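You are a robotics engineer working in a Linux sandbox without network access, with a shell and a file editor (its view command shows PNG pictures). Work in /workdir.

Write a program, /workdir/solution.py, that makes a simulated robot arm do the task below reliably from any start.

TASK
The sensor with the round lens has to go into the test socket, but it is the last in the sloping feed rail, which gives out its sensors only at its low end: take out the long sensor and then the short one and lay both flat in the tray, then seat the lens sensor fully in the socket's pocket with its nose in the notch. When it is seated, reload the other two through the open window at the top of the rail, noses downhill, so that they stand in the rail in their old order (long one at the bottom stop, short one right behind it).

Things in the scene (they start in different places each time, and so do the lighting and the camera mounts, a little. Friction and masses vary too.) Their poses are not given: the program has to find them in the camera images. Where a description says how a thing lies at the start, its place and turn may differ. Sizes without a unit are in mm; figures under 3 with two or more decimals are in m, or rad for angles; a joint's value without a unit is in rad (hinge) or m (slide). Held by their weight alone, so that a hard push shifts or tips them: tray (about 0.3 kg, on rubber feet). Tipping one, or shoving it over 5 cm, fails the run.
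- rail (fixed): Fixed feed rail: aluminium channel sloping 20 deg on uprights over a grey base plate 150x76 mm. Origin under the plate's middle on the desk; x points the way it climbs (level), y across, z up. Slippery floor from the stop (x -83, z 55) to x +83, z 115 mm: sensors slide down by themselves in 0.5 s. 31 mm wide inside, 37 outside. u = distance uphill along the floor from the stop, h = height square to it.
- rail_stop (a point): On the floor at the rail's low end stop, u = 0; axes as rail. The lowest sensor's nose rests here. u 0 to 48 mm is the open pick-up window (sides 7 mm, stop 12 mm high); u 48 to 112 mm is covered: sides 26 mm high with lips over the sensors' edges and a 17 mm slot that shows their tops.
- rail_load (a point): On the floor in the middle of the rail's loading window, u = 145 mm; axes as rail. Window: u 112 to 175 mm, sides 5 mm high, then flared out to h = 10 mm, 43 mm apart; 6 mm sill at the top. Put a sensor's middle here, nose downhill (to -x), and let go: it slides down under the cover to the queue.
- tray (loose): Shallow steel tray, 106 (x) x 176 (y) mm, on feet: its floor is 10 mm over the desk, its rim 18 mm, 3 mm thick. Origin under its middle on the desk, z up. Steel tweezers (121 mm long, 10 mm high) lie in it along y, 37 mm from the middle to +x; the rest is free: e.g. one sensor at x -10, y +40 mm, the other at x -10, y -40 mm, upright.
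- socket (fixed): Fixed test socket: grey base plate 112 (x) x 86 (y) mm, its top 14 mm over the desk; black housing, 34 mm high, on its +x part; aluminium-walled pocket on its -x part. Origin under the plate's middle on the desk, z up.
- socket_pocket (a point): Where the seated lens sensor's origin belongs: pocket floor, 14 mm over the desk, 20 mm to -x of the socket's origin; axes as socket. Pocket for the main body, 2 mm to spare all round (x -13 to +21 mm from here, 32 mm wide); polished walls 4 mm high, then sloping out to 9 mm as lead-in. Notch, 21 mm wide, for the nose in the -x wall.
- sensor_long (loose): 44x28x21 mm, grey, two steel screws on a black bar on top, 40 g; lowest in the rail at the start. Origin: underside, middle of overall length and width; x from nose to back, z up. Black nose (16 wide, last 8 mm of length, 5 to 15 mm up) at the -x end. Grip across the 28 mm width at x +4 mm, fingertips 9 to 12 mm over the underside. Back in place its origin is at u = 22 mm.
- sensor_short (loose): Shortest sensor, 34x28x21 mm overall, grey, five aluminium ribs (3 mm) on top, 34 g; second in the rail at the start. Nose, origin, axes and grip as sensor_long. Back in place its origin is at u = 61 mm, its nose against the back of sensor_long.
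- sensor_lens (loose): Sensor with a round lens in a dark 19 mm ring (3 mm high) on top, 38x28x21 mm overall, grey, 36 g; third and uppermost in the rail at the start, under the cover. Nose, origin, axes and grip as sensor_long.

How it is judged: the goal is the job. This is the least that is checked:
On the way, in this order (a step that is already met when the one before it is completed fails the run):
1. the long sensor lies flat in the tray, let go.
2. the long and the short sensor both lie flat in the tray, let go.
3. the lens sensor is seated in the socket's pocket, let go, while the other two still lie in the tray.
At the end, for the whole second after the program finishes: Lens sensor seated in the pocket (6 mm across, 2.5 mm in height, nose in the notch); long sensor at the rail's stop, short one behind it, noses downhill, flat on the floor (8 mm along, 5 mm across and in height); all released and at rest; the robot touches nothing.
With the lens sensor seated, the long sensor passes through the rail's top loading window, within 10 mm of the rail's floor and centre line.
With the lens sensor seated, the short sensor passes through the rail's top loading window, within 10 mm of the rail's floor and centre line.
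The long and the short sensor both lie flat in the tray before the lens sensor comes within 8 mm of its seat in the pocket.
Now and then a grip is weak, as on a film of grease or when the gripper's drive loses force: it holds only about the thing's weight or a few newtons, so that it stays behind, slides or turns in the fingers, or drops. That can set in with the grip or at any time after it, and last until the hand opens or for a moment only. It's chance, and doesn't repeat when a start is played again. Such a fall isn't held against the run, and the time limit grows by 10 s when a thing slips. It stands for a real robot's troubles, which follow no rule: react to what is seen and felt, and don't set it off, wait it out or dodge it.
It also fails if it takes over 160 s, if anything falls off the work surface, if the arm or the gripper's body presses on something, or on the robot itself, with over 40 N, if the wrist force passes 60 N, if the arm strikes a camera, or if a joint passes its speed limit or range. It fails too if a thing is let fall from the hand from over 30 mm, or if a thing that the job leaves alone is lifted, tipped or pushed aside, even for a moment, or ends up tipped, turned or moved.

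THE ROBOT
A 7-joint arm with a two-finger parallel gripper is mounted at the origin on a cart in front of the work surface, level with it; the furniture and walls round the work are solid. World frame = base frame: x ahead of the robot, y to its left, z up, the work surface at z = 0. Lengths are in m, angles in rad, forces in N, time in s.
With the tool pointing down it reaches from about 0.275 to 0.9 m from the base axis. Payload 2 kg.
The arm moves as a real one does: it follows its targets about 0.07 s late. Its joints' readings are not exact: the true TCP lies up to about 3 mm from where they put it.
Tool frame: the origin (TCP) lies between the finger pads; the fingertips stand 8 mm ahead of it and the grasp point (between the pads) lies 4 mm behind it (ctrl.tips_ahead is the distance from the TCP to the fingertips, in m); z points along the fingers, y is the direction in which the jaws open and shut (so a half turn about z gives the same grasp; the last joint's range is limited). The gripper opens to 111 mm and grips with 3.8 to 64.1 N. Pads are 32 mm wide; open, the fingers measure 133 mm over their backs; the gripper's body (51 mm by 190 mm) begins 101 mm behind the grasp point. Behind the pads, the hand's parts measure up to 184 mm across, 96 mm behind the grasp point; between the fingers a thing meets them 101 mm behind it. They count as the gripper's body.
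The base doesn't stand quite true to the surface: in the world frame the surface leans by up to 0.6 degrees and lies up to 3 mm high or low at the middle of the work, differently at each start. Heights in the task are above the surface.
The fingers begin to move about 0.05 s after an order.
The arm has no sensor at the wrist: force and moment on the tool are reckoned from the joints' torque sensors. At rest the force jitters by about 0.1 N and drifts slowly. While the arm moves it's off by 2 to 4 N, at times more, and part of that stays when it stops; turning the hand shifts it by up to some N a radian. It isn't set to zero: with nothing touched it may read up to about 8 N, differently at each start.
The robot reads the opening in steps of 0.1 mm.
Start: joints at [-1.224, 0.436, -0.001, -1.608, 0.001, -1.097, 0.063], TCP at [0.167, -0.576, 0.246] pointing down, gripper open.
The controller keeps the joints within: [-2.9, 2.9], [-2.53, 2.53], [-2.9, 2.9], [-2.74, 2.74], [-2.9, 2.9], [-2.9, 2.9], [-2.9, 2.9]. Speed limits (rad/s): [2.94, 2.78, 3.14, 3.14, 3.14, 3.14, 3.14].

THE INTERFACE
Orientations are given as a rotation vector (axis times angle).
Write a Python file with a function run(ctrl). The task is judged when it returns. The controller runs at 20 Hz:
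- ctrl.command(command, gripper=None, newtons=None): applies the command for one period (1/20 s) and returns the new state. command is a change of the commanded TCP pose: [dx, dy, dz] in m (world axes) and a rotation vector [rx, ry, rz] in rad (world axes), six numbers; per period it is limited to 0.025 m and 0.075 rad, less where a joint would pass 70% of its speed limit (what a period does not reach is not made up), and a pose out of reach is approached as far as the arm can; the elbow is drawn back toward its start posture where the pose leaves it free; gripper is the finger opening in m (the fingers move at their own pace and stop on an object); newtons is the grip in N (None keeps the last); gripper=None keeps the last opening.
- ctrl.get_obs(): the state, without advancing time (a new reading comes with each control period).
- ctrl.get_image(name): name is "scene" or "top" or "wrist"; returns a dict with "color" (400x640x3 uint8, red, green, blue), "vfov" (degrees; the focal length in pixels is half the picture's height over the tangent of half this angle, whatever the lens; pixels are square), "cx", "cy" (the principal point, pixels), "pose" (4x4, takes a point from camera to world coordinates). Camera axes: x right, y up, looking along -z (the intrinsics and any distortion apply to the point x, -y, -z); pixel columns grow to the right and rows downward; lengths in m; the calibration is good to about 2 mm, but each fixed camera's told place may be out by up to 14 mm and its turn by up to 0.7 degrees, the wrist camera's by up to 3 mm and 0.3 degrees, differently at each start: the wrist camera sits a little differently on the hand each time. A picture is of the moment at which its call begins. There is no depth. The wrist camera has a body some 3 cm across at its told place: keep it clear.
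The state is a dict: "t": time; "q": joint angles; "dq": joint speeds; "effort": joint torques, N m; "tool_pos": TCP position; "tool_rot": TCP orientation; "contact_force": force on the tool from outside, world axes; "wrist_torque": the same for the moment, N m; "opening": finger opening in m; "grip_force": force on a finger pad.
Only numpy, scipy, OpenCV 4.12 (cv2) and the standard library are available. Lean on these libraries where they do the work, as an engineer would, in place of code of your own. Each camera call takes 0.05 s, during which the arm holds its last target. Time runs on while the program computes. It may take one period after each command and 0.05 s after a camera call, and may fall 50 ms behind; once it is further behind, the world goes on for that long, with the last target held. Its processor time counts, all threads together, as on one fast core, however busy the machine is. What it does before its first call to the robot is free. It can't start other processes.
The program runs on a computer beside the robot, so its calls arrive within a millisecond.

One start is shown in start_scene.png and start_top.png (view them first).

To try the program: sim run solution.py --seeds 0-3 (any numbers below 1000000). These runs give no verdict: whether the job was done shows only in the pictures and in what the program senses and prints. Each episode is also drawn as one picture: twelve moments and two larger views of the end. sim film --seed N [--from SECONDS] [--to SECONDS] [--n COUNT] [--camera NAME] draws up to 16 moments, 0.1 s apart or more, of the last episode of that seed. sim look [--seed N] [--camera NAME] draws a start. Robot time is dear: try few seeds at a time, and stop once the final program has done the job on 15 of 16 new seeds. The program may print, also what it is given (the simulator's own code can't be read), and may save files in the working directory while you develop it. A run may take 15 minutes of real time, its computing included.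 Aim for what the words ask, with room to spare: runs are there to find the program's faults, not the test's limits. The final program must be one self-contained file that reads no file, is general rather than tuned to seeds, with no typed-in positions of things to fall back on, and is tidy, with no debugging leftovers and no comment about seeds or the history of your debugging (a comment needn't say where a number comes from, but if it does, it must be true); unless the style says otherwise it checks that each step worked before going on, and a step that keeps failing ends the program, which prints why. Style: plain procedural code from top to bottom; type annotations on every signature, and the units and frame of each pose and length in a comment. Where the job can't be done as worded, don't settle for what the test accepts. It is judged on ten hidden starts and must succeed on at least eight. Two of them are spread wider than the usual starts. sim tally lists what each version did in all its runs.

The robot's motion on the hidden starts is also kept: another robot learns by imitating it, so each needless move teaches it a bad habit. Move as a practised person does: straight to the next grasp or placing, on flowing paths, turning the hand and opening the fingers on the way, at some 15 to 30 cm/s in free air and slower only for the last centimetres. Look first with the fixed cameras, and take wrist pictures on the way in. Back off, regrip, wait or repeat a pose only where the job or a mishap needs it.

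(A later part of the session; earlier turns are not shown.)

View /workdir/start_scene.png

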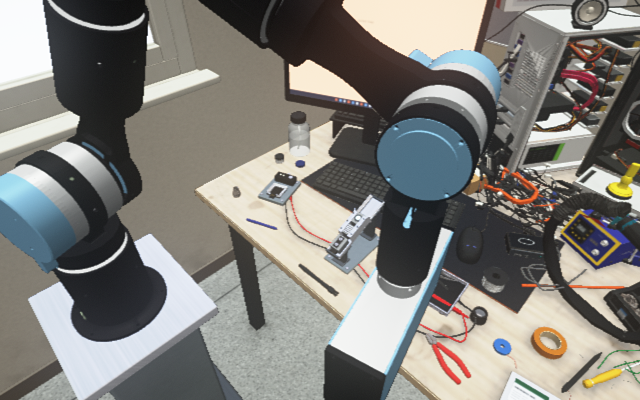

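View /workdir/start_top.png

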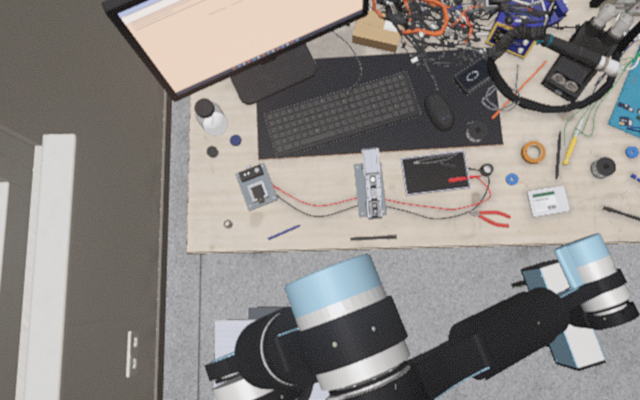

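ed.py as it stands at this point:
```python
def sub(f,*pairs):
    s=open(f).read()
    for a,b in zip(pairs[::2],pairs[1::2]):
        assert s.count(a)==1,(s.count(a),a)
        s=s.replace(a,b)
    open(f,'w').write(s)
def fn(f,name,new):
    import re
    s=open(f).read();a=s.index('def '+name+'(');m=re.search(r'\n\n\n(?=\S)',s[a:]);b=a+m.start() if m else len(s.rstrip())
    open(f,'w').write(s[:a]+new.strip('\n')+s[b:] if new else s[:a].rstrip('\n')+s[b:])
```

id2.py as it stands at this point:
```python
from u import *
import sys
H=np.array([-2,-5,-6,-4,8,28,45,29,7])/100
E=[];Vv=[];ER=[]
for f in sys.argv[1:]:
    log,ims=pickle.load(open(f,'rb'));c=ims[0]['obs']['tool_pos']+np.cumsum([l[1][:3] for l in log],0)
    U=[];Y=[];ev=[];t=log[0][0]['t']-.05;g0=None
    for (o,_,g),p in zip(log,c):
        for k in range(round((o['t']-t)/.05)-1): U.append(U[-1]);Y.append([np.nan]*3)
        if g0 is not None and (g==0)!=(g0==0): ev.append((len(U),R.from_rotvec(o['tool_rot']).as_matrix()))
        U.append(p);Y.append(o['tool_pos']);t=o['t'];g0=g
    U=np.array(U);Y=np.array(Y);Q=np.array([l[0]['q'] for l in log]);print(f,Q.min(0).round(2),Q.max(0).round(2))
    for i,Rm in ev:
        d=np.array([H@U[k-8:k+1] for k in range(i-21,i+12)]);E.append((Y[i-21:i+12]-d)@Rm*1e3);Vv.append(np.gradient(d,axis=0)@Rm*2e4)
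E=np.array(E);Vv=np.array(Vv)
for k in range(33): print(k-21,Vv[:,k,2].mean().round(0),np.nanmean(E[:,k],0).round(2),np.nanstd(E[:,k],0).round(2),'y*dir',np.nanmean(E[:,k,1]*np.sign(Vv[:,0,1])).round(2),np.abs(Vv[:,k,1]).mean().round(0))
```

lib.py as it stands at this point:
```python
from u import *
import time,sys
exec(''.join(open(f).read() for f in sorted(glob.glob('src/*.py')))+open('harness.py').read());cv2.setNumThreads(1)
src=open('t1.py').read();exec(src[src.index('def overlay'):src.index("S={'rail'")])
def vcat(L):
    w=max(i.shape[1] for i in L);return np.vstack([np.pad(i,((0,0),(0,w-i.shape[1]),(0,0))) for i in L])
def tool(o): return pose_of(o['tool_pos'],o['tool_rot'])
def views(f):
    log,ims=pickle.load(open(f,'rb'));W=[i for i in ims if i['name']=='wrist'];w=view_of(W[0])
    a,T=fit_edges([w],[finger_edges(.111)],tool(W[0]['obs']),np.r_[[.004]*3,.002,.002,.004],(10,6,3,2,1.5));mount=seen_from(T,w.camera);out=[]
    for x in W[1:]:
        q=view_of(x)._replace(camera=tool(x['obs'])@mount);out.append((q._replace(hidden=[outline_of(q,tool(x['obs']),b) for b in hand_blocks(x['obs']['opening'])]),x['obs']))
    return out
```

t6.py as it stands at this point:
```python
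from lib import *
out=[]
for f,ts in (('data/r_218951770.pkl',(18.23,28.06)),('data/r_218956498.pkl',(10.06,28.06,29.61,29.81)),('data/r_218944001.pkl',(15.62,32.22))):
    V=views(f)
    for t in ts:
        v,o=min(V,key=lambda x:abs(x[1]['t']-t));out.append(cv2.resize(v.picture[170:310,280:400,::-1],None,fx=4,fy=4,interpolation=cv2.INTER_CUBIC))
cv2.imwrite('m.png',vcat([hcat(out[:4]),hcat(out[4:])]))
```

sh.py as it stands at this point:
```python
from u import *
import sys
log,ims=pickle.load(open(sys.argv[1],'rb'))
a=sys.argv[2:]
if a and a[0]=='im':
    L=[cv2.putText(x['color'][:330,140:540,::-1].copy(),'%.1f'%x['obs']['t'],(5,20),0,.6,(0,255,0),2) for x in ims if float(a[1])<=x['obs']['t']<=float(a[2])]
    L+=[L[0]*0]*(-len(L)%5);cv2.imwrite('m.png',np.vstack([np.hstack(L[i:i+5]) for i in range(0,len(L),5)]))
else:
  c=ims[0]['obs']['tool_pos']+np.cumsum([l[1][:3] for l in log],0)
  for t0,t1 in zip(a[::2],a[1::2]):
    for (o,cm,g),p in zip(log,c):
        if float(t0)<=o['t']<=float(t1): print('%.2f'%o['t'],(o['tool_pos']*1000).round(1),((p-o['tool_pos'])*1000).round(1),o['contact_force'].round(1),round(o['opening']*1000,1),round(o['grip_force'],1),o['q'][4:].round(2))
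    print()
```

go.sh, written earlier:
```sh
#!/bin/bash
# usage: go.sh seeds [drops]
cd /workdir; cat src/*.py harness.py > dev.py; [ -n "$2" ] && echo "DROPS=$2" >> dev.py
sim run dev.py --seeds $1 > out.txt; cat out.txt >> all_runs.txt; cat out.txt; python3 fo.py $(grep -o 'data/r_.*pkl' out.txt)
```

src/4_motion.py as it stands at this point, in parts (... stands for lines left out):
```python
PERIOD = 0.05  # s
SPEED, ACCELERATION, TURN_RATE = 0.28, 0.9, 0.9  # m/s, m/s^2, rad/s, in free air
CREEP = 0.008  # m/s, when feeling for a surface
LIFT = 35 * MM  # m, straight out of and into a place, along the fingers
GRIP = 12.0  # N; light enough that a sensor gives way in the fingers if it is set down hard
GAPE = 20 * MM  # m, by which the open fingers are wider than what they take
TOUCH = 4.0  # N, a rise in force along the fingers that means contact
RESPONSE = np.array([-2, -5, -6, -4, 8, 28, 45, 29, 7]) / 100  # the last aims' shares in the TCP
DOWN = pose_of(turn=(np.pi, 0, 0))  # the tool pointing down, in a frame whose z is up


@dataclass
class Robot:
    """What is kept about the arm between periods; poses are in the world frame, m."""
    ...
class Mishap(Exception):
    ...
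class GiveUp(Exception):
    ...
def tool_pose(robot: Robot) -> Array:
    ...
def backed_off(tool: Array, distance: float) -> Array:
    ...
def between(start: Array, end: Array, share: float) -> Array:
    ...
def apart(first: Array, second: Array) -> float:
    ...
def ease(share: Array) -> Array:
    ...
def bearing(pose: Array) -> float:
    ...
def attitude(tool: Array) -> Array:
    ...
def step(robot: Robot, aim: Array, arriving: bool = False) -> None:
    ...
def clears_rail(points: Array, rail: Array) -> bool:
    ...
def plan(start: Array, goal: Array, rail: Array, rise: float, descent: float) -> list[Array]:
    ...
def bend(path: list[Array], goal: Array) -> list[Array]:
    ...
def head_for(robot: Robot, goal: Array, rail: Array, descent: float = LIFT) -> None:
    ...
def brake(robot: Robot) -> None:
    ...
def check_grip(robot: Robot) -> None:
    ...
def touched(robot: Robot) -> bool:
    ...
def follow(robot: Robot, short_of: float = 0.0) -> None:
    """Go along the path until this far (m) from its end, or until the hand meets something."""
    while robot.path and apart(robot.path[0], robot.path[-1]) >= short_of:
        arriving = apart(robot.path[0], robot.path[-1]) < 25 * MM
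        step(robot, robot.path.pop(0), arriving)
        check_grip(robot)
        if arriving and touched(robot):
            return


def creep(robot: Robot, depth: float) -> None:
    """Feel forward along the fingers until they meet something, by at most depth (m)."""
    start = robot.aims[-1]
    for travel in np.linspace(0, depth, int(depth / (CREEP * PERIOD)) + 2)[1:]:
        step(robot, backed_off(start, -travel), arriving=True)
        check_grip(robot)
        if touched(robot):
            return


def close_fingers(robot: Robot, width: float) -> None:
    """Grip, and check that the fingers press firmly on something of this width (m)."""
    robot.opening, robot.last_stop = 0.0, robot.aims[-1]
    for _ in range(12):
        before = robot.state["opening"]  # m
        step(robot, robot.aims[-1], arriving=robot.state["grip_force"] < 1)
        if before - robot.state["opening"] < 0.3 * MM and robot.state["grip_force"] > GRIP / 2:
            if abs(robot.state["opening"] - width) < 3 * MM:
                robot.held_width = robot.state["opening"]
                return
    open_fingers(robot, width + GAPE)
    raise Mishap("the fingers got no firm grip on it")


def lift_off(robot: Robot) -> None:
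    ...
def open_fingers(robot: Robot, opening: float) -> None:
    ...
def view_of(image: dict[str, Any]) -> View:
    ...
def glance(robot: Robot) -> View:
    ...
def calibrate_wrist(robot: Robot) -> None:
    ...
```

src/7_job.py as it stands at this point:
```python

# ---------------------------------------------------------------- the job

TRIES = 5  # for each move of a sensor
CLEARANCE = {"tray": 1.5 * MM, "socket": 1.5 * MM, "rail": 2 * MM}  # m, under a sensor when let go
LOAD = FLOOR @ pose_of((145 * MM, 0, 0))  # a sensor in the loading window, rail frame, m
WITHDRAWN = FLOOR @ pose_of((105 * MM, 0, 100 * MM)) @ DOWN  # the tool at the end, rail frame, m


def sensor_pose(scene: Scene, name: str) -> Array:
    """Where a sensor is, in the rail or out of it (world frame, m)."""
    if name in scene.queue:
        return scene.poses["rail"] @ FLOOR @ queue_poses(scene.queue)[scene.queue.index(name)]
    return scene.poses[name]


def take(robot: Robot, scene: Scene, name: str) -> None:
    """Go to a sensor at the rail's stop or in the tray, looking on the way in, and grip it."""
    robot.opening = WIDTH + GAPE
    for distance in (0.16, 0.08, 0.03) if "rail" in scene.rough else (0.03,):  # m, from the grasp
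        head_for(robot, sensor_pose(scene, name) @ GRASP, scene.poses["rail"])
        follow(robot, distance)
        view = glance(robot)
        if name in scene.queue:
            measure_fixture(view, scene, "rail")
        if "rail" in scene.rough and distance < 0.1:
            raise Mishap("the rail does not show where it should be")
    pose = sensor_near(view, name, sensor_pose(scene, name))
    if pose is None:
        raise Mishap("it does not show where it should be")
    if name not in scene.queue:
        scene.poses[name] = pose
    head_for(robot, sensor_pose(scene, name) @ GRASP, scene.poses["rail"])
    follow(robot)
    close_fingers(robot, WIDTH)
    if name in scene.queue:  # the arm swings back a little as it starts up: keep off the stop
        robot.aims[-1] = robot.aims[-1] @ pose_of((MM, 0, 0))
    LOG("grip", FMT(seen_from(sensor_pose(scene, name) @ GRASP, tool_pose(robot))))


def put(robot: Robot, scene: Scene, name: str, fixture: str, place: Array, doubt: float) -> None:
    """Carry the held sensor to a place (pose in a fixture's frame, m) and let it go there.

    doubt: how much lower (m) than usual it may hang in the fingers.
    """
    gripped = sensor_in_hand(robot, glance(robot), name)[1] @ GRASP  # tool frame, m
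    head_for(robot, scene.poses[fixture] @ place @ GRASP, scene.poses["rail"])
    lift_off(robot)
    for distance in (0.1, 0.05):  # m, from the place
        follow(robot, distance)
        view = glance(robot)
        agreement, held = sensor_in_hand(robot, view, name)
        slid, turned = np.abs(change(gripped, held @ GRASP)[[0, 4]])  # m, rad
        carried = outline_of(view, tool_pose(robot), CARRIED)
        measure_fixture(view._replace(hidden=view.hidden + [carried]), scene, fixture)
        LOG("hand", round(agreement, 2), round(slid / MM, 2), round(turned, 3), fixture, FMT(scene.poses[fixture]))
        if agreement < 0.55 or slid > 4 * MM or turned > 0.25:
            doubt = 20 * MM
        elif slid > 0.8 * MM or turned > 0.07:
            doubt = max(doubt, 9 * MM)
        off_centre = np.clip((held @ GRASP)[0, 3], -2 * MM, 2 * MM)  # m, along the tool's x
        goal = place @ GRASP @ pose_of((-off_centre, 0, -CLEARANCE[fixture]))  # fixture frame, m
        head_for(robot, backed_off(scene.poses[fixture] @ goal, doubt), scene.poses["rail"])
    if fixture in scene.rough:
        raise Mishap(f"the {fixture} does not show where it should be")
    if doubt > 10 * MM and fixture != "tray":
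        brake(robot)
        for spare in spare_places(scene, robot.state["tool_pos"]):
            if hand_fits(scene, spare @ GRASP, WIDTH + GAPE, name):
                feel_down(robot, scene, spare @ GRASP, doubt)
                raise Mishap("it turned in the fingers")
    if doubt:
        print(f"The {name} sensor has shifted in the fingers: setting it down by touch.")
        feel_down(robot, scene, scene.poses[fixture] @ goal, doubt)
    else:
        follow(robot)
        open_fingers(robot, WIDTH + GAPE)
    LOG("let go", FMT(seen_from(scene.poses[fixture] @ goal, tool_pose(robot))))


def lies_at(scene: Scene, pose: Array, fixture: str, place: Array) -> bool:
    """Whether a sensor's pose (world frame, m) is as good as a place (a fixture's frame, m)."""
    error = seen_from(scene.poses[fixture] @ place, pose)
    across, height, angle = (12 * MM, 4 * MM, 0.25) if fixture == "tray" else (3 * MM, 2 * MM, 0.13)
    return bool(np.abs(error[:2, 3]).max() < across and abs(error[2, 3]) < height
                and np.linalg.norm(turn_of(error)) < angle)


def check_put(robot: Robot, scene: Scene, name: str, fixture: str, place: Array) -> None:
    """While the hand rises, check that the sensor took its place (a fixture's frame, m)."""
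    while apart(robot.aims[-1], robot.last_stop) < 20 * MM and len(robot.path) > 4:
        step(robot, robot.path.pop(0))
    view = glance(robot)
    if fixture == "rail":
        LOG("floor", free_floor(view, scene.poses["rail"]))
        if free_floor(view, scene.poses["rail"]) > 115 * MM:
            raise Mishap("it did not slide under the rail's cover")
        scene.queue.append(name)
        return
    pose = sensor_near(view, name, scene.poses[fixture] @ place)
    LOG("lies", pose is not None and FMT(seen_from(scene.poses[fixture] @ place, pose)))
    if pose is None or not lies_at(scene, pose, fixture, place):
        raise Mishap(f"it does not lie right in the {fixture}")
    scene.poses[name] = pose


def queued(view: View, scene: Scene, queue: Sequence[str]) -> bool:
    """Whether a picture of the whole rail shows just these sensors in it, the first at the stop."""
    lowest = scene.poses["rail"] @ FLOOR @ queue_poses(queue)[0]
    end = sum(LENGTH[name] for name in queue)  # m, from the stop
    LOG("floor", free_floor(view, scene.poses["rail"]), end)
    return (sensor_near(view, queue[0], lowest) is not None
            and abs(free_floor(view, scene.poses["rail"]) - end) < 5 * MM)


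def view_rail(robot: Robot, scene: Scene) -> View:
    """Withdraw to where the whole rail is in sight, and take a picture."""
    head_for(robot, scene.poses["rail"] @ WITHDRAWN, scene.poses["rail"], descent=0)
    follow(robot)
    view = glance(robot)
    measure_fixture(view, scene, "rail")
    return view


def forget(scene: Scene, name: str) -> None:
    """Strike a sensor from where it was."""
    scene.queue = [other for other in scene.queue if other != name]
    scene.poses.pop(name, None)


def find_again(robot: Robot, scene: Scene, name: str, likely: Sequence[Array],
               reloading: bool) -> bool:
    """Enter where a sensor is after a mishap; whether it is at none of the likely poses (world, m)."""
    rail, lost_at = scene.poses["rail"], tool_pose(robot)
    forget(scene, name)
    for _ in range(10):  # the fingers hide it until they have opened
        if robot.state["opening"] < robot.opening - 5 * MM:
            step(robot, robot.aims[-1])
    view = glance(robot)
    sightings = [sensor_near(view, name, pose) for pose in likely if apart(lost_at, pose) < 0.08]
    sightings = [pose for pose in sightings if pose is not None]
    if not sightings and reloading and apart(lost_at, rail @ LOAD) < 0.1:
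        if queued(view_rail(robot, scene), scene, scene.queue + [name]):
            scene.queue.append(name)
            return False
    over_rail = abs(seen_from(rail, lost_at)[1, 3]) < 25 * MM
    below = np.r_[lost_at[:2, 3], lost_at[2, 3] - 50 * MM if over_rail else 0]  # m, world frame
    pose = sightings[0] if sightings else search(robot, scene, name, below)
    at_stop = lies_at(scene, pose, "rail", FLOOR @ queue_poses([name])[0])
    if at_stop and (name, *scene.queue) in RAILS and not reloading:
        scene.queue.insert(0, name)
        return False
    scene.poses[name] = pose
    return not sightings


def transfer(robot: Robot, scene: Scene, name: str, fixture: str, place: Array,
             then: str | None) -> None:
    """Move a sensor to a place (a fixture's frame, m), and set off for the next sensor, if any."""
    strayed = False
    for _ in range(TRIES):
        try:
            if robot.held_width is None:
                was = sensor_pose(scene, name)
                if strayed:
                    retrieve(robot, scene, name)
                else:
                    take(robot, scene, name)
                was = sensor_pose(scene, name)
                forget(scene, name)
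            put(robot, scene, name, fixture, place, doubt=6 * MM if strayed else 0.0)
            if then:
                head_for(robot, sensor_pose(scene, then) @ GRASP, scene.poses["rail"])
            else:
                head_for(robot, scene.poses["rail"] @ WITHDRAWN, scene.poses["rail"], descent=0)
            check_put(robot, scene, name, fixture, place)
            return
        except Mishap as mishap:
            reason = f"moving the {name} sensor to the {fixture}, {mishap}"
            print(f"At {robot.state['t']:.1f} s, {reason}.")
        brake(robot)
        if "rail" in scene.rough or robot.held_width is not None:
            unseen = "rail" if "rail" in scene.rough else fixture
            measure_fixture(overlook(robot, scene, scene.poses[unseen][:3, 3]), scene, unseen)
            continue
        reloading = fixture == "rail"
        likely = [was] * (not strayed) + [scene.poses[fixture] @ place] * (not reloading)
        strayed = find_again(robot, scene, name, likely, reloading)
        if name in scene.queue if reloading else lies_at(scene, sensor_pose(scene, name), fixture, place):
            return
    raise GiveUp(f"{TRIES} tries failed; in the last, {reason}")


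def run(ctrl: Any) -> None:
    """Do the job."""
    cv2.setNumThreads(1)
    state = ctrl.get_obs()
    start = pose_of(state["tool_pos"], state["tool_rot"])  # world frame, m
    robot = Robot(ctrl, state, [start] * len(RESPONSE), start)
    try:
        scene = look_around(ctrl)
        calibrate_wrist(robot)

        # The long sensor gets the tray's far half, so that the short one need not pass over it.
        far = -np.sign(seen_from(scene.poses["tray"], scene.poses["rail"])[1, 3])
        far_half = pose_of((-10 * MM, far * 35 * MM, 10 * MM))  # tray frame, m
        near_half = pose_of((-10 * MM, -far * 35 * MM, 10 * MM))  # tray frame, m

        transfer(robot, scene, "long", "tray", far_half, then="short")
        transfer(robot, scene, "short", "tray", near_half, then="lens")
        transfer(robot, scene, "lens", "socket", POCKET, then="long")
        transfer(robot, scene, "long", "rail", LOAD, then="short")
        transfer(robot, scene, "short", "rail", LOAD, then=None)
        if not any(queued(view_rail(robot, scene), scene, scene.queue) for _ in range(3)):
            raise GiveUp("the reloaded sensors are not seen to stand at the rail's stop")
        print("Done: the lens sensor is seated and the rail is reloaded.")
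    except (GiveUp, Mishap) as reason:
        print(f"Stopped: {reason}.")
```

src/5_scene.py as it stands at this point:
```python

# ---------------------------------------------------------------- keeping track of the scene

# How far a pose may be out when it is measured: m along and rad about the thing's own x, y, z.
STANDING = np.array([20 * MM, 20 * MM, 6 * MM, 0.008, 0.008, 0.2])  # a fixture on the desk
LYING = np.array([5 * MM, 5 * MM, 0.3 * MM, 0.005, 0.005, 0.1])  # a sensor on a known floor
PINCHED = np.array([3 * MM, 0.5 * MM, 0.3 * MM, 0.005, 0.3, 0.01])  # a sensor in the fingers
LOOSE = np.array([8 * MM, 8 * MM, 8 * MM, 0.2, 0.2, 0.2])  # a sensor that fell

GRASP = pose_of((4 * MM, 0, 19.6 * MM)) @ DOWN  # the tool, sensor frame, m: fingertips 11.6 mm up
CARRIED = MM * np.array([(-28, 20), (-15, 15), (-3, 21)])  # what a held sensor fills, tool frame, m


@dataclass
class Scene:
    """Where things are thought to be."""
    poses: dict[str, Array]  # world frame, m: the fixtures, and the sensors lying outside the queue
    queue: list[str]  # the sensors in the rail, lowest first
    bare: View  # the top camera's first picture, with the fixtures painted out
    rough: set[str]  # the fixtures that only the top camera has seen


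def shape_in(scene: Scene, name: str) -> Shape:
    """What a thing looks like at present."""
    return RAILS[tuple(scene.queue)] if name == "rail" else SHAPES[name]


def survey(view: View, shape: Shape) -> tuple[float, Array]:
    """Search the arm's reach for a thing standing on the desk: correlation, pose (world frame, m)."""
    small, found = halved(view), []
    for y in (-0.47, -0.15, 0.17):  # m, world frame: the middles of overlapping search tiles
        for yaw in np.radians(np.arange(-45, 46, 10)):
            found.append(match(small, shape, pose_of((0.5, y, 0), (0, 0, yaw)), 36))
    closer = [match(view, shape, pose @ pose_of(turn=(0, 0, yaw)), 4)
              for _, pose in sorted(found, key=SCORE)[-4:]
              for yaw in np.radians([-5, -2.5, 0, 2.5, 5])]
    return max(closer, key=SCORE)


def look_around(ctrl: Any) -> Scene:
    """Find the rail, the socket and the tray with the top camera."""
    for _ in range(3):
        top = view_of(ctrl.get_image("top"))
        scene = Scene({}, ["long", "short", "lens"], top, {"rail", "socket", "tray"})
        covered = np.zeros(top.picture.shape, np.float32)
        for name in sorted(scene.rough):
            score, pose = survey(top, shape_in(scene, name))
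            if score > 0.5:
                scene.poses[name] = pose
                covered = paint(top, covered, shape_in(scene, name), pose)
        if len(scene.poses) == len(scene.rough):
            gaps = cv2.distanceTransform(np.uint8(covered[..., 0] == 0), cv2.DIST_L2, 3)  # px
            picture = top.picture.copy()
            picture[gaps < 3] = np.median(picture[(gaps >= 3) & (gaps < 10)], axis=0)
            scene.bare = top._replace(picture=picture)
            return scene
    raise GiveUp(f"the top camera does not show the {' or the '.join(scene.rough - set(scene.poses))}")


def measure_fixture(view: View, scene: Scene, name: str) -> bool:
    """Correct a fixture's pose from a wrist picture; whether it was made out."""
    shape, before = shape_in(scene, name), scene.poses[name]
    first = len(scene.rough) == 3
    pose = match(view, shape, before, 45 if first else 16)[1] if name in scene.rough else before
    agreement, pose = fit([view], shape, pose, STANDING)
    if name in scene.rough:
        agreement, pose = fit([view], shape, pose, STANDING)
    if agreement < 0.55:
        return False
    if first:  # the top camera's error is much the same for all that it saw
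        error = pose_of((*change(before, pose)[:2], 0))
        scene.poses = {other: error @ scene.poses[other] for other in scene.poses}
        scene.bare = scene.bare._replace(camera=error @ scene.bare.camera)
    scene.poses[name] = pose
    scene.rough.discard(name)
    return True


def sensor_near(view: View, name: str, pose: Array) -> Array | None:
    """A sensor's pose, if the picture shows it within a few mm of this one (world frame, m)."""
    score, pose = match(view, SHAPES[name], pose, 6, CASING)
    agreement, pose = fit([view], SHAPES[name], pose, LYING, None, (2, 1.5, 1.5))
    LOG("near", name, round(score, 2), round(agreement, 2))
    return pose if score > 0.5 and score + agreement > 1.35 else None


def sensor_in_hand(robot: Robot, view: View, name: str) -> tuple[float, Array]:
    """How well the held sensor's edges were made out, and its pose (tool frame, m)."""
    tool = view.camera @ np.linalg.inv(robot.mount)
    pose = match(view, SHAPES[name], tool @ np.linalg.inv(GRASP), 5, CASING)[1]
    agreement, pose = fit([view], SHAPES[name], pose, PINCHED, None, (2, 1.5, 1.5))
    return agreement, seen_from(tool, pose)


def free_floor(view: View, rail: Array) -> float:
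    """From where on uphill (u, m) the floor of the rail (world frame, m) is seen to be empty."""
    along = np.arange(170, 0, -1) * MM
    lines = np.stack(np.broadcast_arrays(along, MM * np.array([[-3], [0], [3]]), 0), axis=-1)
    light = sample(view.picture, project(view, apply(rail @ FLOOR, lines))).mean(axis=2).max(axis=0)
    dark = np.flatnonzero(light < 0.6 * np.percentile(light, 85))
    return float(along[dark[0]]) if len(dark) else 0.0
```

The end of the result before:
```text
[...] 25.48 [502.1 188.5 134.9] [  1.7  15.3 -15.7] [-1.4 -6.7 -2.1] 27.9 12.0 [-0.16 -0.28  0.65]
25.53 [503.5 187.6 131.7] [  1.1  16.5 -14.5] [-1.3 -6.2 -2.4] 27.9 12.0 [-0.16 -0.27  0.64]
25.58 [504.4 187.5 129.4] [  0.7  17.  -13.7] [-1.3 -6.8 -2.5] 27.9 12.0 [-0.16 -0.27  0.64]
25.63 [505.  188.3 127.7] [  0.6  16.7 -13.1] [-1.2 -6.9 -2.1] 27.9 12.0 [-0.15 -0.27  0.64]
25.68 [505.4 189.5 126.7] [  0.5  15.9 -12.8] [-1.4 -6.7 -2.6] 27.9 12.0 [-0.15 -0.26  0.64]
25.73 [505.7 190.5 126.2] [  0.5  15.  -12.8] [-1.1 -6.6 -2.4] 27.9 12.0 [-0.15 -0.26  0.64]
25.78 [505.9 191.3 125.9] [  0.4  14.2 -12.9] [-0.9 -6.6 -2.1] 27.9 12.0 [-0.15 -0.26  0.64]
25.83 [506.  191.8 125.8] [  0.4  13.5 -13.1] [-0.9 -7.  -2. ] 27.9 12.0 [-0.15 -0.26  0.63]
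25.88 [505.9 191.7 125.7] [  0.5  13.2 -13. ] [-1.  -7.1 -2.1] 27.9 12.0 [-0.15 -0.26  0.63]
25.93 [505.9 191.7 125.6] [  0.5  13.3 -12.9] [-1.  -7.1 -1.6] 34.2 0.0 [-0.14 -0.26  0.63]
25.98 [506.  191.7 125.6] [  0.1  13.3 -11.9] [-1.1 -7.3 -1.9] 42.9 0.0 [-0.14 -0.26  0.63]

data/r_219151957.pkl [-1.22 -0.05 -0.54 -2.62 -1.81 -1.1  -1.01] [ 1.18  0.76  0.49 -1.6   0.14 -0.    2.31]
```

```bash
cd /workdir; python3 - <<'E'
from ed import *
f='src/4_motion.py'
fn(f,'step','''
def step(robot: Robot, aim: Array) -> None:
    """Aim the tool at a pose (world frame, m) for one period, and trim off any unusual shortfall."""
    target = changed(aim, robot.trim)
    target[2, 3] -= HANG
    robot.state = robot.ctrl.command(change(robot.sent, target), robot.opening, GRIP)
    robot.sent = target
    robot.aims.append(aim)
    robot.forces.append(robot.state["contact_force"])
    if robot.path:
        due = between(robot.aims[-2], robot.aims[-3], 0.3)
        due[:3, 3] = RESPONSE @ np.array(robot.aims[-len(RESPONSE):])[:, :3, 3]
        error = change(tool_pose(robot), due)
        speed = apart(aim, robot.aims[-9]) / (8 * PERIOD)  # m/s, of late
        usual = np.repeat([1.2 * MM, 0.006], 3) * (1 + min(speed / 0.06, 2.5))  # m and rad
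        robot.trim += 0.2 * (error - error.clip(-usual, usual)) + 0.005 * error
''')
sub(f,'robot.path.pop(0), arriving)','robot.path.pop(0))',', arriving=True)',')',', arriving=robot.state["grip_force"] < 1','',
'RESPONSE = ','HANG = 0.5 * MM  # m, by which friction holds the hand above its target as it comes down\nRESPONSE = ')
sub('src/5_scene.py','GRASP = pose_of((4 * MM, 0, 19.6 * MM)) @ DOWN  # the tool, sensor frame, m: fingertips 11.6 mm up','''# The tool in the sensor's frame (m), fingertips just under 12 mm up. It leans a little toward the
# sensor's back, so that the wrist is not stretched straight at the rail's low end.
GRASP = pose_of((4.7 * MM, 0, 19.8 * MM), (0, np.radians(5), 0)) @ DOWN''')
sub('src/7_job.py','''    if name in scene.queue:  # the arm swings back a little as it starts up: keep off the stop
        robot.aims[-1] = robot.aims[-1] @ pose_of((MM, 0, 0))
''','','"socket": 1.5 * MM, "rail": 2 * MM','"socket": 2 * MM, "rail": 2.5 * MM','tool_pose(robot))))\n\n\ndef put','tool_pose(robot))), (robot.trim*1000).round(1))\n\n\ndef put')
E
./go.sh 8,19,20 | grep -v 'near\|hand\|floor'; python3 id2.py $(grep -o 'data/r_.*pkl' out.txt) | head -3
```

```text
seed 8: ran (33.01 s, 0.61 s of it while the program computed)
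  peaks (forces smoothed over 0.04 s; joint_speed as a share of its limit): {'wrist_N': 10.82, 'joint_speed': 0.37}
  printed:
      4.86 grip [0.1 0.5 0.1] [0.  0.  0.1] [ 0.1 -0.5 -0.1  0.2  0.6 -1.5]
      7.51 let go [-0.1  0.4  0.4] [-0.  -0.   0.1]
      7.86 lies [-0.1 -0.5 -0. ] [ 0.  -0.  -0.5]
      10.26 grip [-0.   0.3  0.4] [0.  0.  0.1] [-0.1 -0.3 -0.4 -0.1  1.2 -1. ]
      12.71 let go [0.2 0.1 0.5] [ 0.  -0.   0.1]
      13.06 lies [ 0.2 -0.1 -0. ] [-0.   0.   0.4]
      15.26 grip [-0.3  0.1  0.6] [ 0. -0.  0.] [-0.1 -0.3 -0.5 -0.2  1.5 -0.7]
      18.71 let go [0.4 0.6 0.4] [-0.1 -0.   0. ]
      19.06 lies [-0.9 -0.6 -0. ] [-0.  -0.   0.1]
      21.11 grip [0.2 0.5 0.5] [-0. -0.  0.] [-0.  -0.3 -0.3  0.1  1.4 -0.7]
      23.86 let go [-0.4  0.4  0.5] [-0.  -0.1  0. ]
      26.51 grip [0.2 0.1 0.6] [ 0.  -0.1  0. ] [-0.1 -0.1 -0.5  0.   1.8 -0.3]
    The short sensor has shifted in the fingers: setting it down by touch.
      30.41 let go [0.  0.1 2. ] [ 0.  -0.1  0. ]
    Done: the lens sensor is seated and the rail is reloaded.
    data/r_219267096.pkl
seed 19: ran (36.03 s, 2.62 s of it while the program computed)
  peaks (forces smoothed over 0.04 s; joint_speed as a share of its limit): {'wrist_N': 16.84, 'joint_speed': 0.3}
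  printed:
      3.71 grip [ 0.4  0.3 -0.2] [-0.   0.1  0. ] [ 0.  -0.1 -0.1  0.4  0.3 -0.4]
      6.46 let go [ 0.2  0.4 -0.9] [0. 0. 0.]
      6.81 lies [-2.1 -1.2 -0. ] [ 0.   0.  -0.1]
      9.31 grip [ 0.1 -1.   0.5] [ 0.  -0.  -0.1] [ 0.2  0.3 -0.2  0.4  0.7  0.4]
      11.76 let go [ 0.4  0.3 -1.7] [ 0. -0.  0.]
      12.11 lies [-1.7 -1.3 -0. ] [0.  0.  0.2]
      14.36 grip [ 0.2 -0.3  0.5] [-0. -0. -0.] [ 0.1  0.2 -0.4  0.3  1.1  0.3]
      16.46 let go [-0.5 -0.5 -5.2] [ 0.  -0.2 -0.1]
      16.81 lies [-3.8  0.6  0. ] [ 0.   0.  -1.2]
    At 16.8 s, moving the lens sensor to the socket, it does not lie right in the socket.
      21.71 found 246 [ 476.1 -432.9    6.1] [ 0.1 -0.1  2.5] first [ 475.8 -432.8    1.6] [-0.2 -2.1  1.8]
      25.43 grip [0.5 0.3 0.1] [0. 0. 0.] [ 0.3 -0.2 -0.   0.2  0.8 -0.3]
      28.18 let go [ 0.4 -0.5 -0.9] [ 0. -0. -0.]
      30.88 grip [0.1 0.3 0.4] [ 0. -0.  0.] [ 0.  -0.2 -0.4  0.2  1.4 -0.4]
      33.42 let go [ 0.2 -0.1  0.4] [-0. -0. -0.]
    Done: the lens sensor is seated and the rail is reloaded.
    data/r_219274888.pkl
seed 20: ran (34.88 s, 0.57 s of it while the program computed)
  peaks (forces smoothed over 0.04 s; joint_speed as a share of its limit): {'wrist_N': 12.79, 'joint_speed': 0.56}
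  printed:
      4.92 grip [ 0.1  0.2 -0.5] [0.1 0.1 0. ] [ 0.2 -0.4 -0.3  0.2  0.9 -1.3]
    The long sensor has shifted in the fingers: setting it down by touch.
      9.07 let go [ 0.5  0.8 -1.4] [-0.   0.   0.1]
      9.43 lies [-0.8 -0.7 -0. ] [ 0.  -0.   0.1]
      12.22 grip [0.1 0.3 0.1] [0.  0.  0.1] [-0.1 -0.  -0.7 -0.2  2.  -0.8]
      15.07 let go [0.3 0.4 0.2] [-0. -0.  0.]
      15.43 lies [ 1.1 -0.3 -0. ] [ 0.   0.  -0.1]
      17.98 grip [-0.4  0.   0.5] [ 0.  -0.1  0. ] [-0.2  0.  -1.  -0.4  2.7 -0.7]
      21.68 let go [-0.2  0.7  0.6] [-0.  -0.1  0. ]
      22.02 lies [-0.  -0.7 -0. ] [ 0.  -0.   1.5]
      23.98 grip [0.  0.4 0.7] [-0.  -0.1  0. ] [-0.3  0.1 -1.  -0.1  2.9 -0.5]
      26.82 let go [-0.4  1.6 -0.6] [-0.1 -0.1  0.1]
      29.68 grip [0.1 0.1 0.8] [-0.  -0.1  0. ] [-0.4  0.4 -1.4 -0.2  3.5 -0.3]
      32.27 let go [-0.4  1.5 -0.7] [-0.1 -0.1  0.1]
    Done: the lens sensor is seated and the rail is reloaded.
    data/r_219268134.pkl
seed 8 drawn, picture: /workdir/pics/film_17_8.png
seed 19 drawn, picture: /workdir/pics/film_17_19.png
seed 20 drawn, picture: /workdir/pics/film_17_20.png
3 run
data/r_219267096.pkl
  4.81 [-3.1  0.4  5.3] 27.9 12.0
  4.86 [-3.   0.   5.4] 27.9 12.0
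  18.66 [-0.3  0.7  6. ] 27.9 14.9
  18.71 [0.7 0.  7.3] 34.2 3.7
  26.51 [-0.1  1.1  6.6] 27.9 12.0
  26.61 [-0.1  1.7  9.7] 27.9 12.0
  30.26 [-2.3 -0.1  5.9] 27.9 15.1
  30.31 [-5.4 -0.1 11.9] 27.9 18.4
  30.36 [-5.4 -0.5  9.9] 27.9 17.4
  30.41 [-2.5 -0.4  7.4] 34.2 3.8
data/r_219274888.pkl
  3.61 [-2.8  1.2 10.9] 30.1 6.4
  3.66 [-5.   4.9 18.3] 27.9 21.1
  3.71 [-4.1  3.  11.5] 27.9 17.8
  3.81 [-2.4  1.6  7.1] 27.9 15.5
  6.31 [-0.2  0.  14.5] 27.9 12.0
  6.36 [-0.7 -0.8 12.7] 27.9 12.0
  11.61 [-1.7 -0.1 17. ] 27.9 12.0
  11.66 [-1.  -1.5 18.9] 27.9 12.0
  11.71 [-0.6 -1.8  7. ] 27.9 12.0
  14.46 [-1.1  1.8  7.1] 27.9 12.0
  16.31 [-5.2 -0.7  7.3] 27.9 12.0
  28.02 [-3.4  3.4  9.8] 28.2 16.1
  28.07 [-4.8  4.4 13.3] 28.2 17.9
  28.12 [-4.4  4.2 10.6] 28.2 16.6
  28.18 [-2.4  0.3  7.2] 34.4 3.2
data/r_219268134.pkl
  4.88 [-5.7  0.8 10.8] 27.9 12.0
  4.92 [-4.3  1.   7.9] 27.9 12.0
  8.93 [0.  0.9 7.6] 27.9 12.0
  8.97 [-1.3  0.9  8.6] 27.9 12.0
  23.98 [-1.3  1.8  9.9] 27.9 12.0
  24.07 [-0.6  2.1 11.1] 27.9 12.0
  29.68 [-1.1  1.3  8. ] 27.9 12.0
  29.77 [-0.8  1.8 11.5] 27.9 12.0
data/r_219267096.pkl [-1.22  0.04 -0.26 -2.43 -0.6  -1.1  -0.58] [ 0.72  0.78  0.32 -1.6   0.12 -0.16  0.92]
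data/r_219274888.pkl [-1.22  0.09 -0.15 -2.36 -0.06 -1.1  -0.65] [ 0.31  0.79  0.19 -1.56  0.31 -0.18  0.41]
data/r_219268134.pkl [-1.22 -0.   -0.37 -2.5  -0.96 -1.1  -0.94] [ 0.97  0.8   0.38 -1.55  0.11 -0.16  1.51]
```

```bash
cd /workdir; grep -B2 shifted out.txt; awk '/^seed 19: /,/data/' out.txt; cat > t6.py <<'E'
from lib import *
out=[]
for f,ts in (('data/r_219267096.pkl',(26.51,27.9)),('data/r_219268134.pkl',(4.92,6.9)),('data/r_219274888.pkl',(3.71,5.3,14.36,16.81))):
    V=views(f);print((seen_from(tool(V[0][1]),V[0][0].camera)[:3,3]*1000-[83.2,-16,-187.7]).round(1))
    for t in ts:
        v,o=min(V,key=lambda x:abs(x[1]['t']-t));out.append(cv2.resize(v.picture[170:310,280:400,::-1],None,fx=4,fy=4,interpolation=cv2.INTER_CUBIC))
cv2.imwrite('m.png',vcat([hcat(out[:4]),hcat(out[4:])]))
E
python3 t6.py
```

View /workdir/m.png

```text
      27.86 hand 1.0 0.96 0.011 rail [492.1 172.1  -2.6] [0.1 0.2 8.9]
      28.06 hand 1.0 0.96 0.0 rail [492.7 171.6  -2. ] [-0.   0.1  8.8]
    The short sensor has shifted in the fingers: setting it down by touch.
--
      6.88 hand 0.88 0.96 0.046 tray [ 521.6 -202.5    0.2] [ 0.1 -0.1 -5. ]
      7.08 hand 0.79 0.97 0.048 tray [ 521.  -203.     0.8] [ 0.1 -0.4 -5.1]
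    The long sensor has shifted in the fingers: setting it down by touch.
seed 19: ran (36.03 s, 2.62 s of it while the program computed)
  peaks (forces smoothed over 0.04 s; joint_speed as a share of its limit): {'wrist_N': 16.84, 'joint_speed': 0.3}
  printed:
      2.91 near long 0.69 0.98
      3.71 grip [ 0.4  0.3 -0.2] [-0.   0.1  0. ] [ 0.  -0.1 -0.1  0.4  0.3 -0.4]
      5.36 hand 0.99 0.29 0.005 tray [492.8 117.4  -3.1] [-0.   0.1 -0.8]
      5.61 hand 0.98 0.38 0.003 tray [492.4 118.   -4.5] [ 0.2  0.3 -0.8]
      6.46 let go [ 0.2  0.4 -0.9] [0. 0. 0.]
      6.81 near long 0.83 0.95
      6.81 lies [-2.1 -1.2 -0. ] [ 0.   0.  -0.1]
      8.41 near short 0.91 0.99
      9.31 grip [ 0.1 -1.   0.5] [ 0.  -0.  -0.1] [ 0.2  0.3 -0.2  0.4  0.7  0.4]
      10.76 hand 1.0 0.3 0.01 tray [492.5 118.4  -3.5] [ 0.1  0.3 -0.9]
      11.01 hand 1.0 0.39 0.012 tray [492.2 116.8  -4.4] [ 0.   0.4 -0.7]
      11.76 let go [ 0.4  0.3 -1.7] [ 0. -0.  0.]
      12.11 near short 0.91 1.0
      12.11 lies [-1.7 -1.3 -0. ] [0.  0.  0.2]
      13.51 near lens 0.94 0.98
      14.36 grip [ 0.2 -0.3  0.5] [-0. -0. -0.] [ 0.1  0.2 -0.4  0.3  1.1  0.3]
      15.61 hand 1.0 0.18 0.002 socket [ 497.3 -434.3   -4.3] [ 0.2 -0.2  2.8]
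      15.86 hand 1.0 0.25 0.003 socket [ 495.6 -434.3   -7.8] [ 0.1 -0.1  2.5]
      16.46 let go [-0.5 -0.5 -5.2] [ 0.  -0.2 -0.1]
      16.81 near lens 0.94 1.0
      16.81 lies [-3.8  0.6  0. ] [ 0.   0.  -1.2]
    At 16.8 s, moving the lens sensor to the socket, it does not lie right in the socket.
      21.71 found 246 [ 476.1 -432.9    6.1] [ 0.1 -0.1  2.5] first [ 475.8 -432.8    1.6] [-0.2 -2.1  1.8]
      24.57 near long 0.81 0.93
      25.43 grip [0.5 0.3 0.1] [0. 0. 0.] [ 0.3 -0.2 -0.   0.2  0.8 -0.3]
      27.07 hand 1.0 0.14 0.006 rail [ 478.4 -214.3   -0.5] [  0.3  -0.5 -12.6]
      27.27 hand 0.99 0.3 0.0 rail [ 477.8 -216.3   -3.8] [  0.1  -0.3 -12.5]
      28.18 let go [ 0.4 -0.5 -0.9] [ 0. -0. -0.]
      28.52 floor 0.043000000000000003
      30.02 near short 0.92 1.0
      30.88 grip [0.1 0.3 0.4] [ 0. -0.  0.] [ 0.  -0.2 -0.4  0.2  1.4 -0.4]
      32.27 hand 1.0 0.42 0.023 rail [ 478.  -215.    -0.7] [ -0.   -0.3 -12.7]
      32.52 hand 1.0 0.48 0.008 rail [ 477.6 -216.7   -1.7] [  0.   -0.5 -11.7]
      33.42 let go [ 0.2 -0.1  0.4] [-0. -0. -0.]
      33.77 floor 0.077
      34.67 floor 0.076 0.078
      34.67 near long 0.68 0.99
    Done: the lens sensor is seated and the rail is reloaded.
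    data/r_219274888.pkl
[2.3 1.5 1.5]
[1.4 0.4 1.9]
[2.6 2.  1. ]
```

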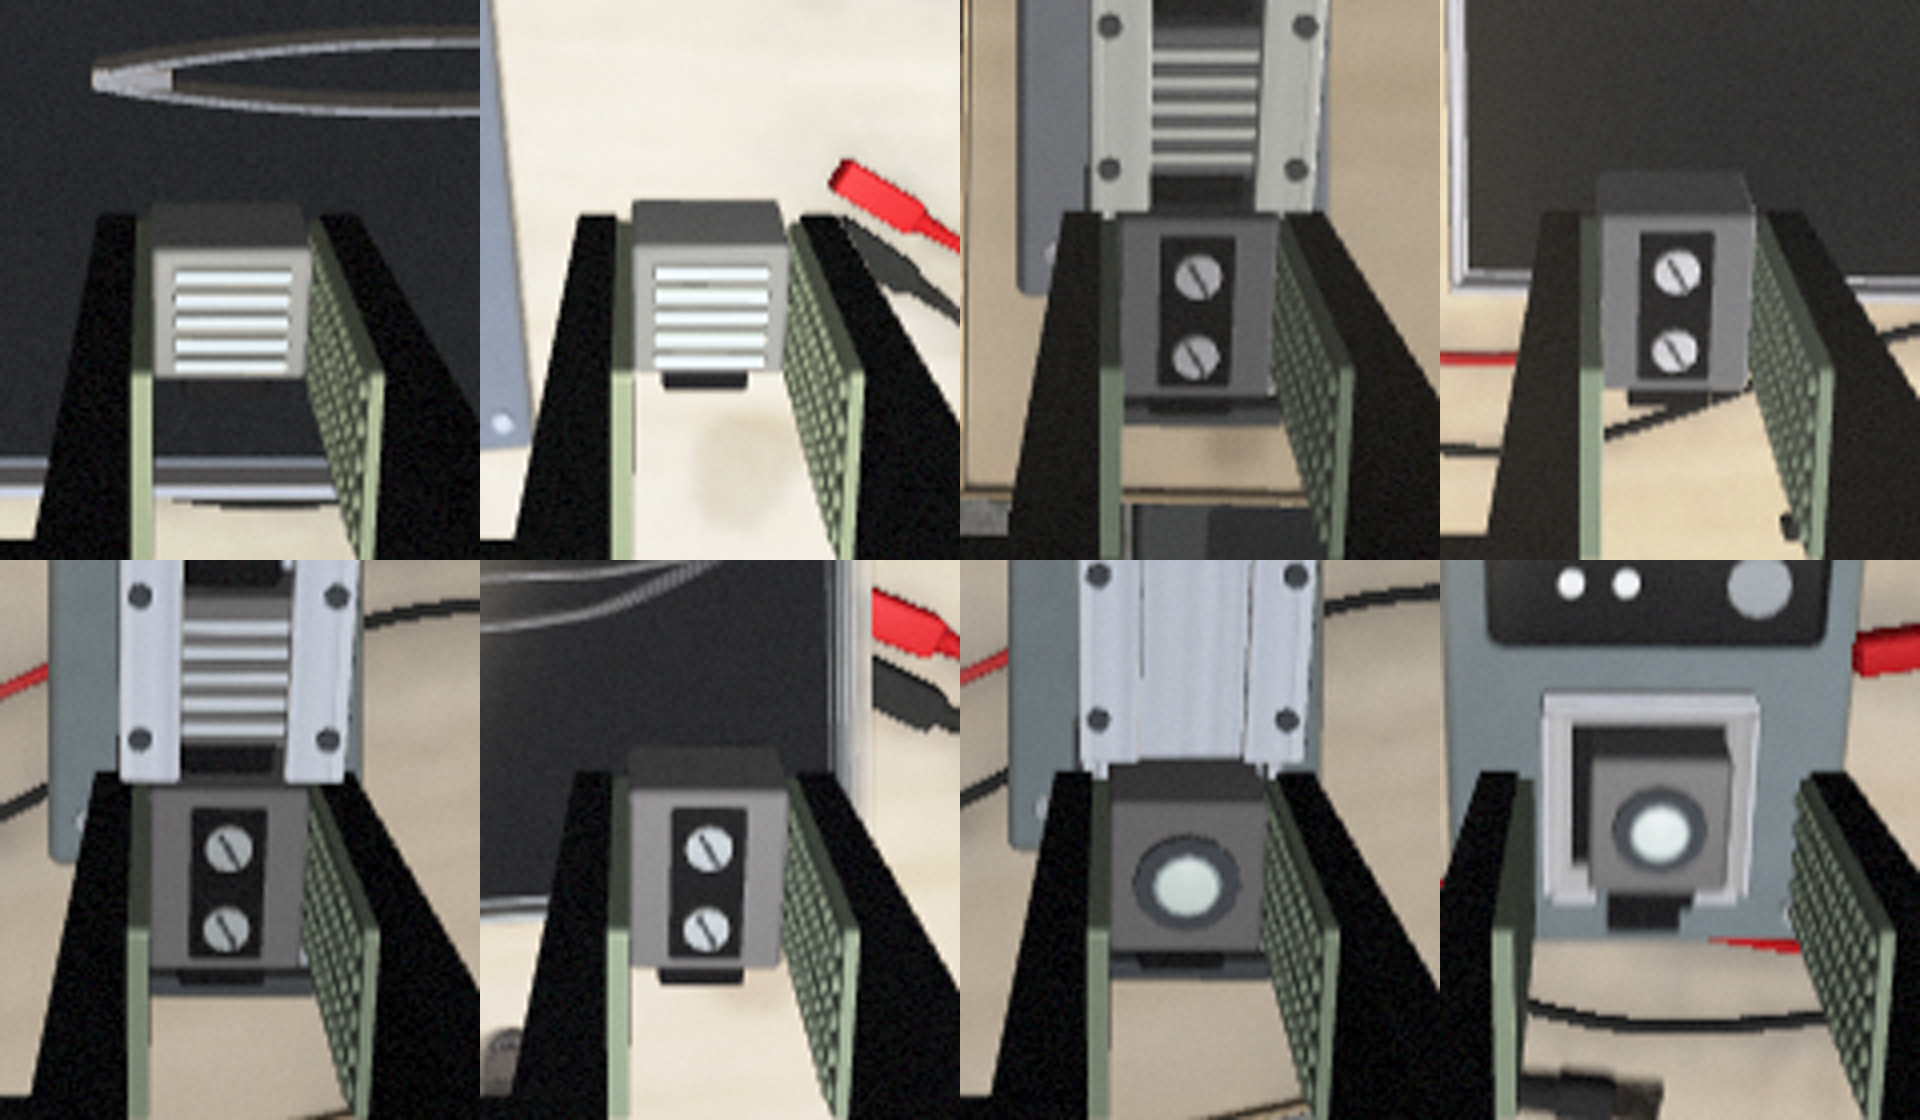

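```bash
cd /workdir; cat > t7.py <<'E'
from lib import *
f='data/r_219274888.pkl';log,ims=pickle.load(open(f,'rb'))
print(np.std([seen_from(tool(x['obs']),x['pose'])[:3,3]*1000 for x in ims[1:]],0))
out=[]
for v,o in views(f):
    for n,sh,p in (('sock',SHAPES['socket'],pose_of([.4973,-.4343,-.004],[0,0,.048])),('rail',RAILS[()],pose_of([.478,-.215,-.001],[0,0,-.22]))):
        if apart(p,tool(o))>.2: continue
        for i in range(2):a,p=fit([v],sh,p,STANDING)
        print('%.2f'%o['t'],n,round(a,2),len(visible_edges(v,sh,p,DESK)[0]),FMT(p),np.abs(o['dq']).max().round(2))
        if (n,round(o['t'],1)) in (('sock',15.6),('sock',15.9),('rail',27.3)):out.append(overlay(v,sh,p,6))
cv2.imwrite('m.png',hcat(out))
E
python3 t7.py; python3 sh.py data/r_219267096.pkl 26.4 27.9 | awk '{printf "%s/%s ",$(NF-5),$(NF-4)}'
```

View /workdir/m.png

```text
[0.0015 0.002  0.0019]
2.66 rail 0.56 242 [ 478.2 -212.7   -4.1] [  0.4  -0.3 -12. ] 0.8
2.91 rail 0.8 206 [ 477.4 -214.    -4.5] [  0.6  -0.2 -12.1] 0.52
3.71 rail 0.85 167 [ 478.  -214.3   -3.2] [  0.6  -0.8 -12.1] 0.07
8.41 rail 0.7 213 [ 476.7 -215.1   -2.7] [  0.2  -0.3 -11.9] 0.48
9.31 rail 0.92 157 [ 477.6 -213.8   -5.2] [  0.7  -0.6 -11.8] 0.02
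13.51 rail 0.77 217 [ 477.2 -214.7   -3.2] [  0.4  -0.4 -12. ] 0.39
14.36 rail 0.83 159 [ 478.1 -214.3   -3.1] [  0.4  -0.7 -12. ] 0.0
15.61 sock 0.76 382 [ 497.2 -434.3   -4.5] [ 0.2 -0.2  2.7] 0.88
15.61 rail 0.71 236 [ 475.9 -213.3   -1.7] [  0.8  -0.6 -12.2] 0.88
15.86 sock 0.64 345 [ 495.3 -434.7   -9.2] [-0.1 -0.1  2.7] 0.49
16.81 sock 0.82 368 [ 494.1 -431.7   -2.8] [0.5 0.4 2. ] 0.32
17.11 sock 0.87 359 [ 494.3 -431.8   -5.2] [0.3 0.3 2. ] 0.02
18.86 sock 0.95 377 [ 496.1 -431.2   -3.1] [ 0.3 -0.3  2.1] 0.05
21.71 sock 0.84 349 [ 495.7 -431.    -3.2] [ 0.3 -0.1  2.2] 0.03
27.07 rail 0.74 182 [ 477.9 -215.6   -0.5] [ -0.4  -0.3 -12.8] 0.75
27.27 rail 0.73 117 [ 477.4 -216.8   -4.4] [ -0.1  -0.2 -12.7] 0.62
28.52 rail 0.92 103 [ 475.6 -214.     0.9] [  0.5  -0.  -12.1] 0.31
32.27 rail 0.72 185 [ 477.8 -215.4   -0.5] [ -0.3  -0.3 -12.8] 0.65
32.52 rail 0.73 114 [ 477.5 -216.1    0.4] [ -0.3  -0.4 -12.3] 0.53
33.77 rail 0.91 103 [ 475.7 -214.3    0.8] [  0.5  -0.1 -11.8] 0.31
34.67 rail 0.91 210 [ 477.1 -214.5   -3.3] [  0.3  -0.3 -12. ] 0.02
30.1/0.0 27.9/12.0 27.9/12.0 27.9/12.0 27.9/12.0 27.9/12.0 27.9/12.0 27.9/12.0 27.9/12.0 27.9/12.0 12.0/[ 12.0/[ 27.9/12.0 27.9/12.0 27.9/12.0 27.9/12.0 27.9/12.0 27.9/12.0 27.9/12.0 27.9/12.0 27.9/5.1 27.9/2.7 27.9/12.0 27.9/12.0 27.9/12.0 27.9/12.0 27.9/12.0 27.9/12.0 3.8]/27.9 
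awk: cmd. line:1: (FILENAME=- FNR=30) fatal: attempt to access field -5
```

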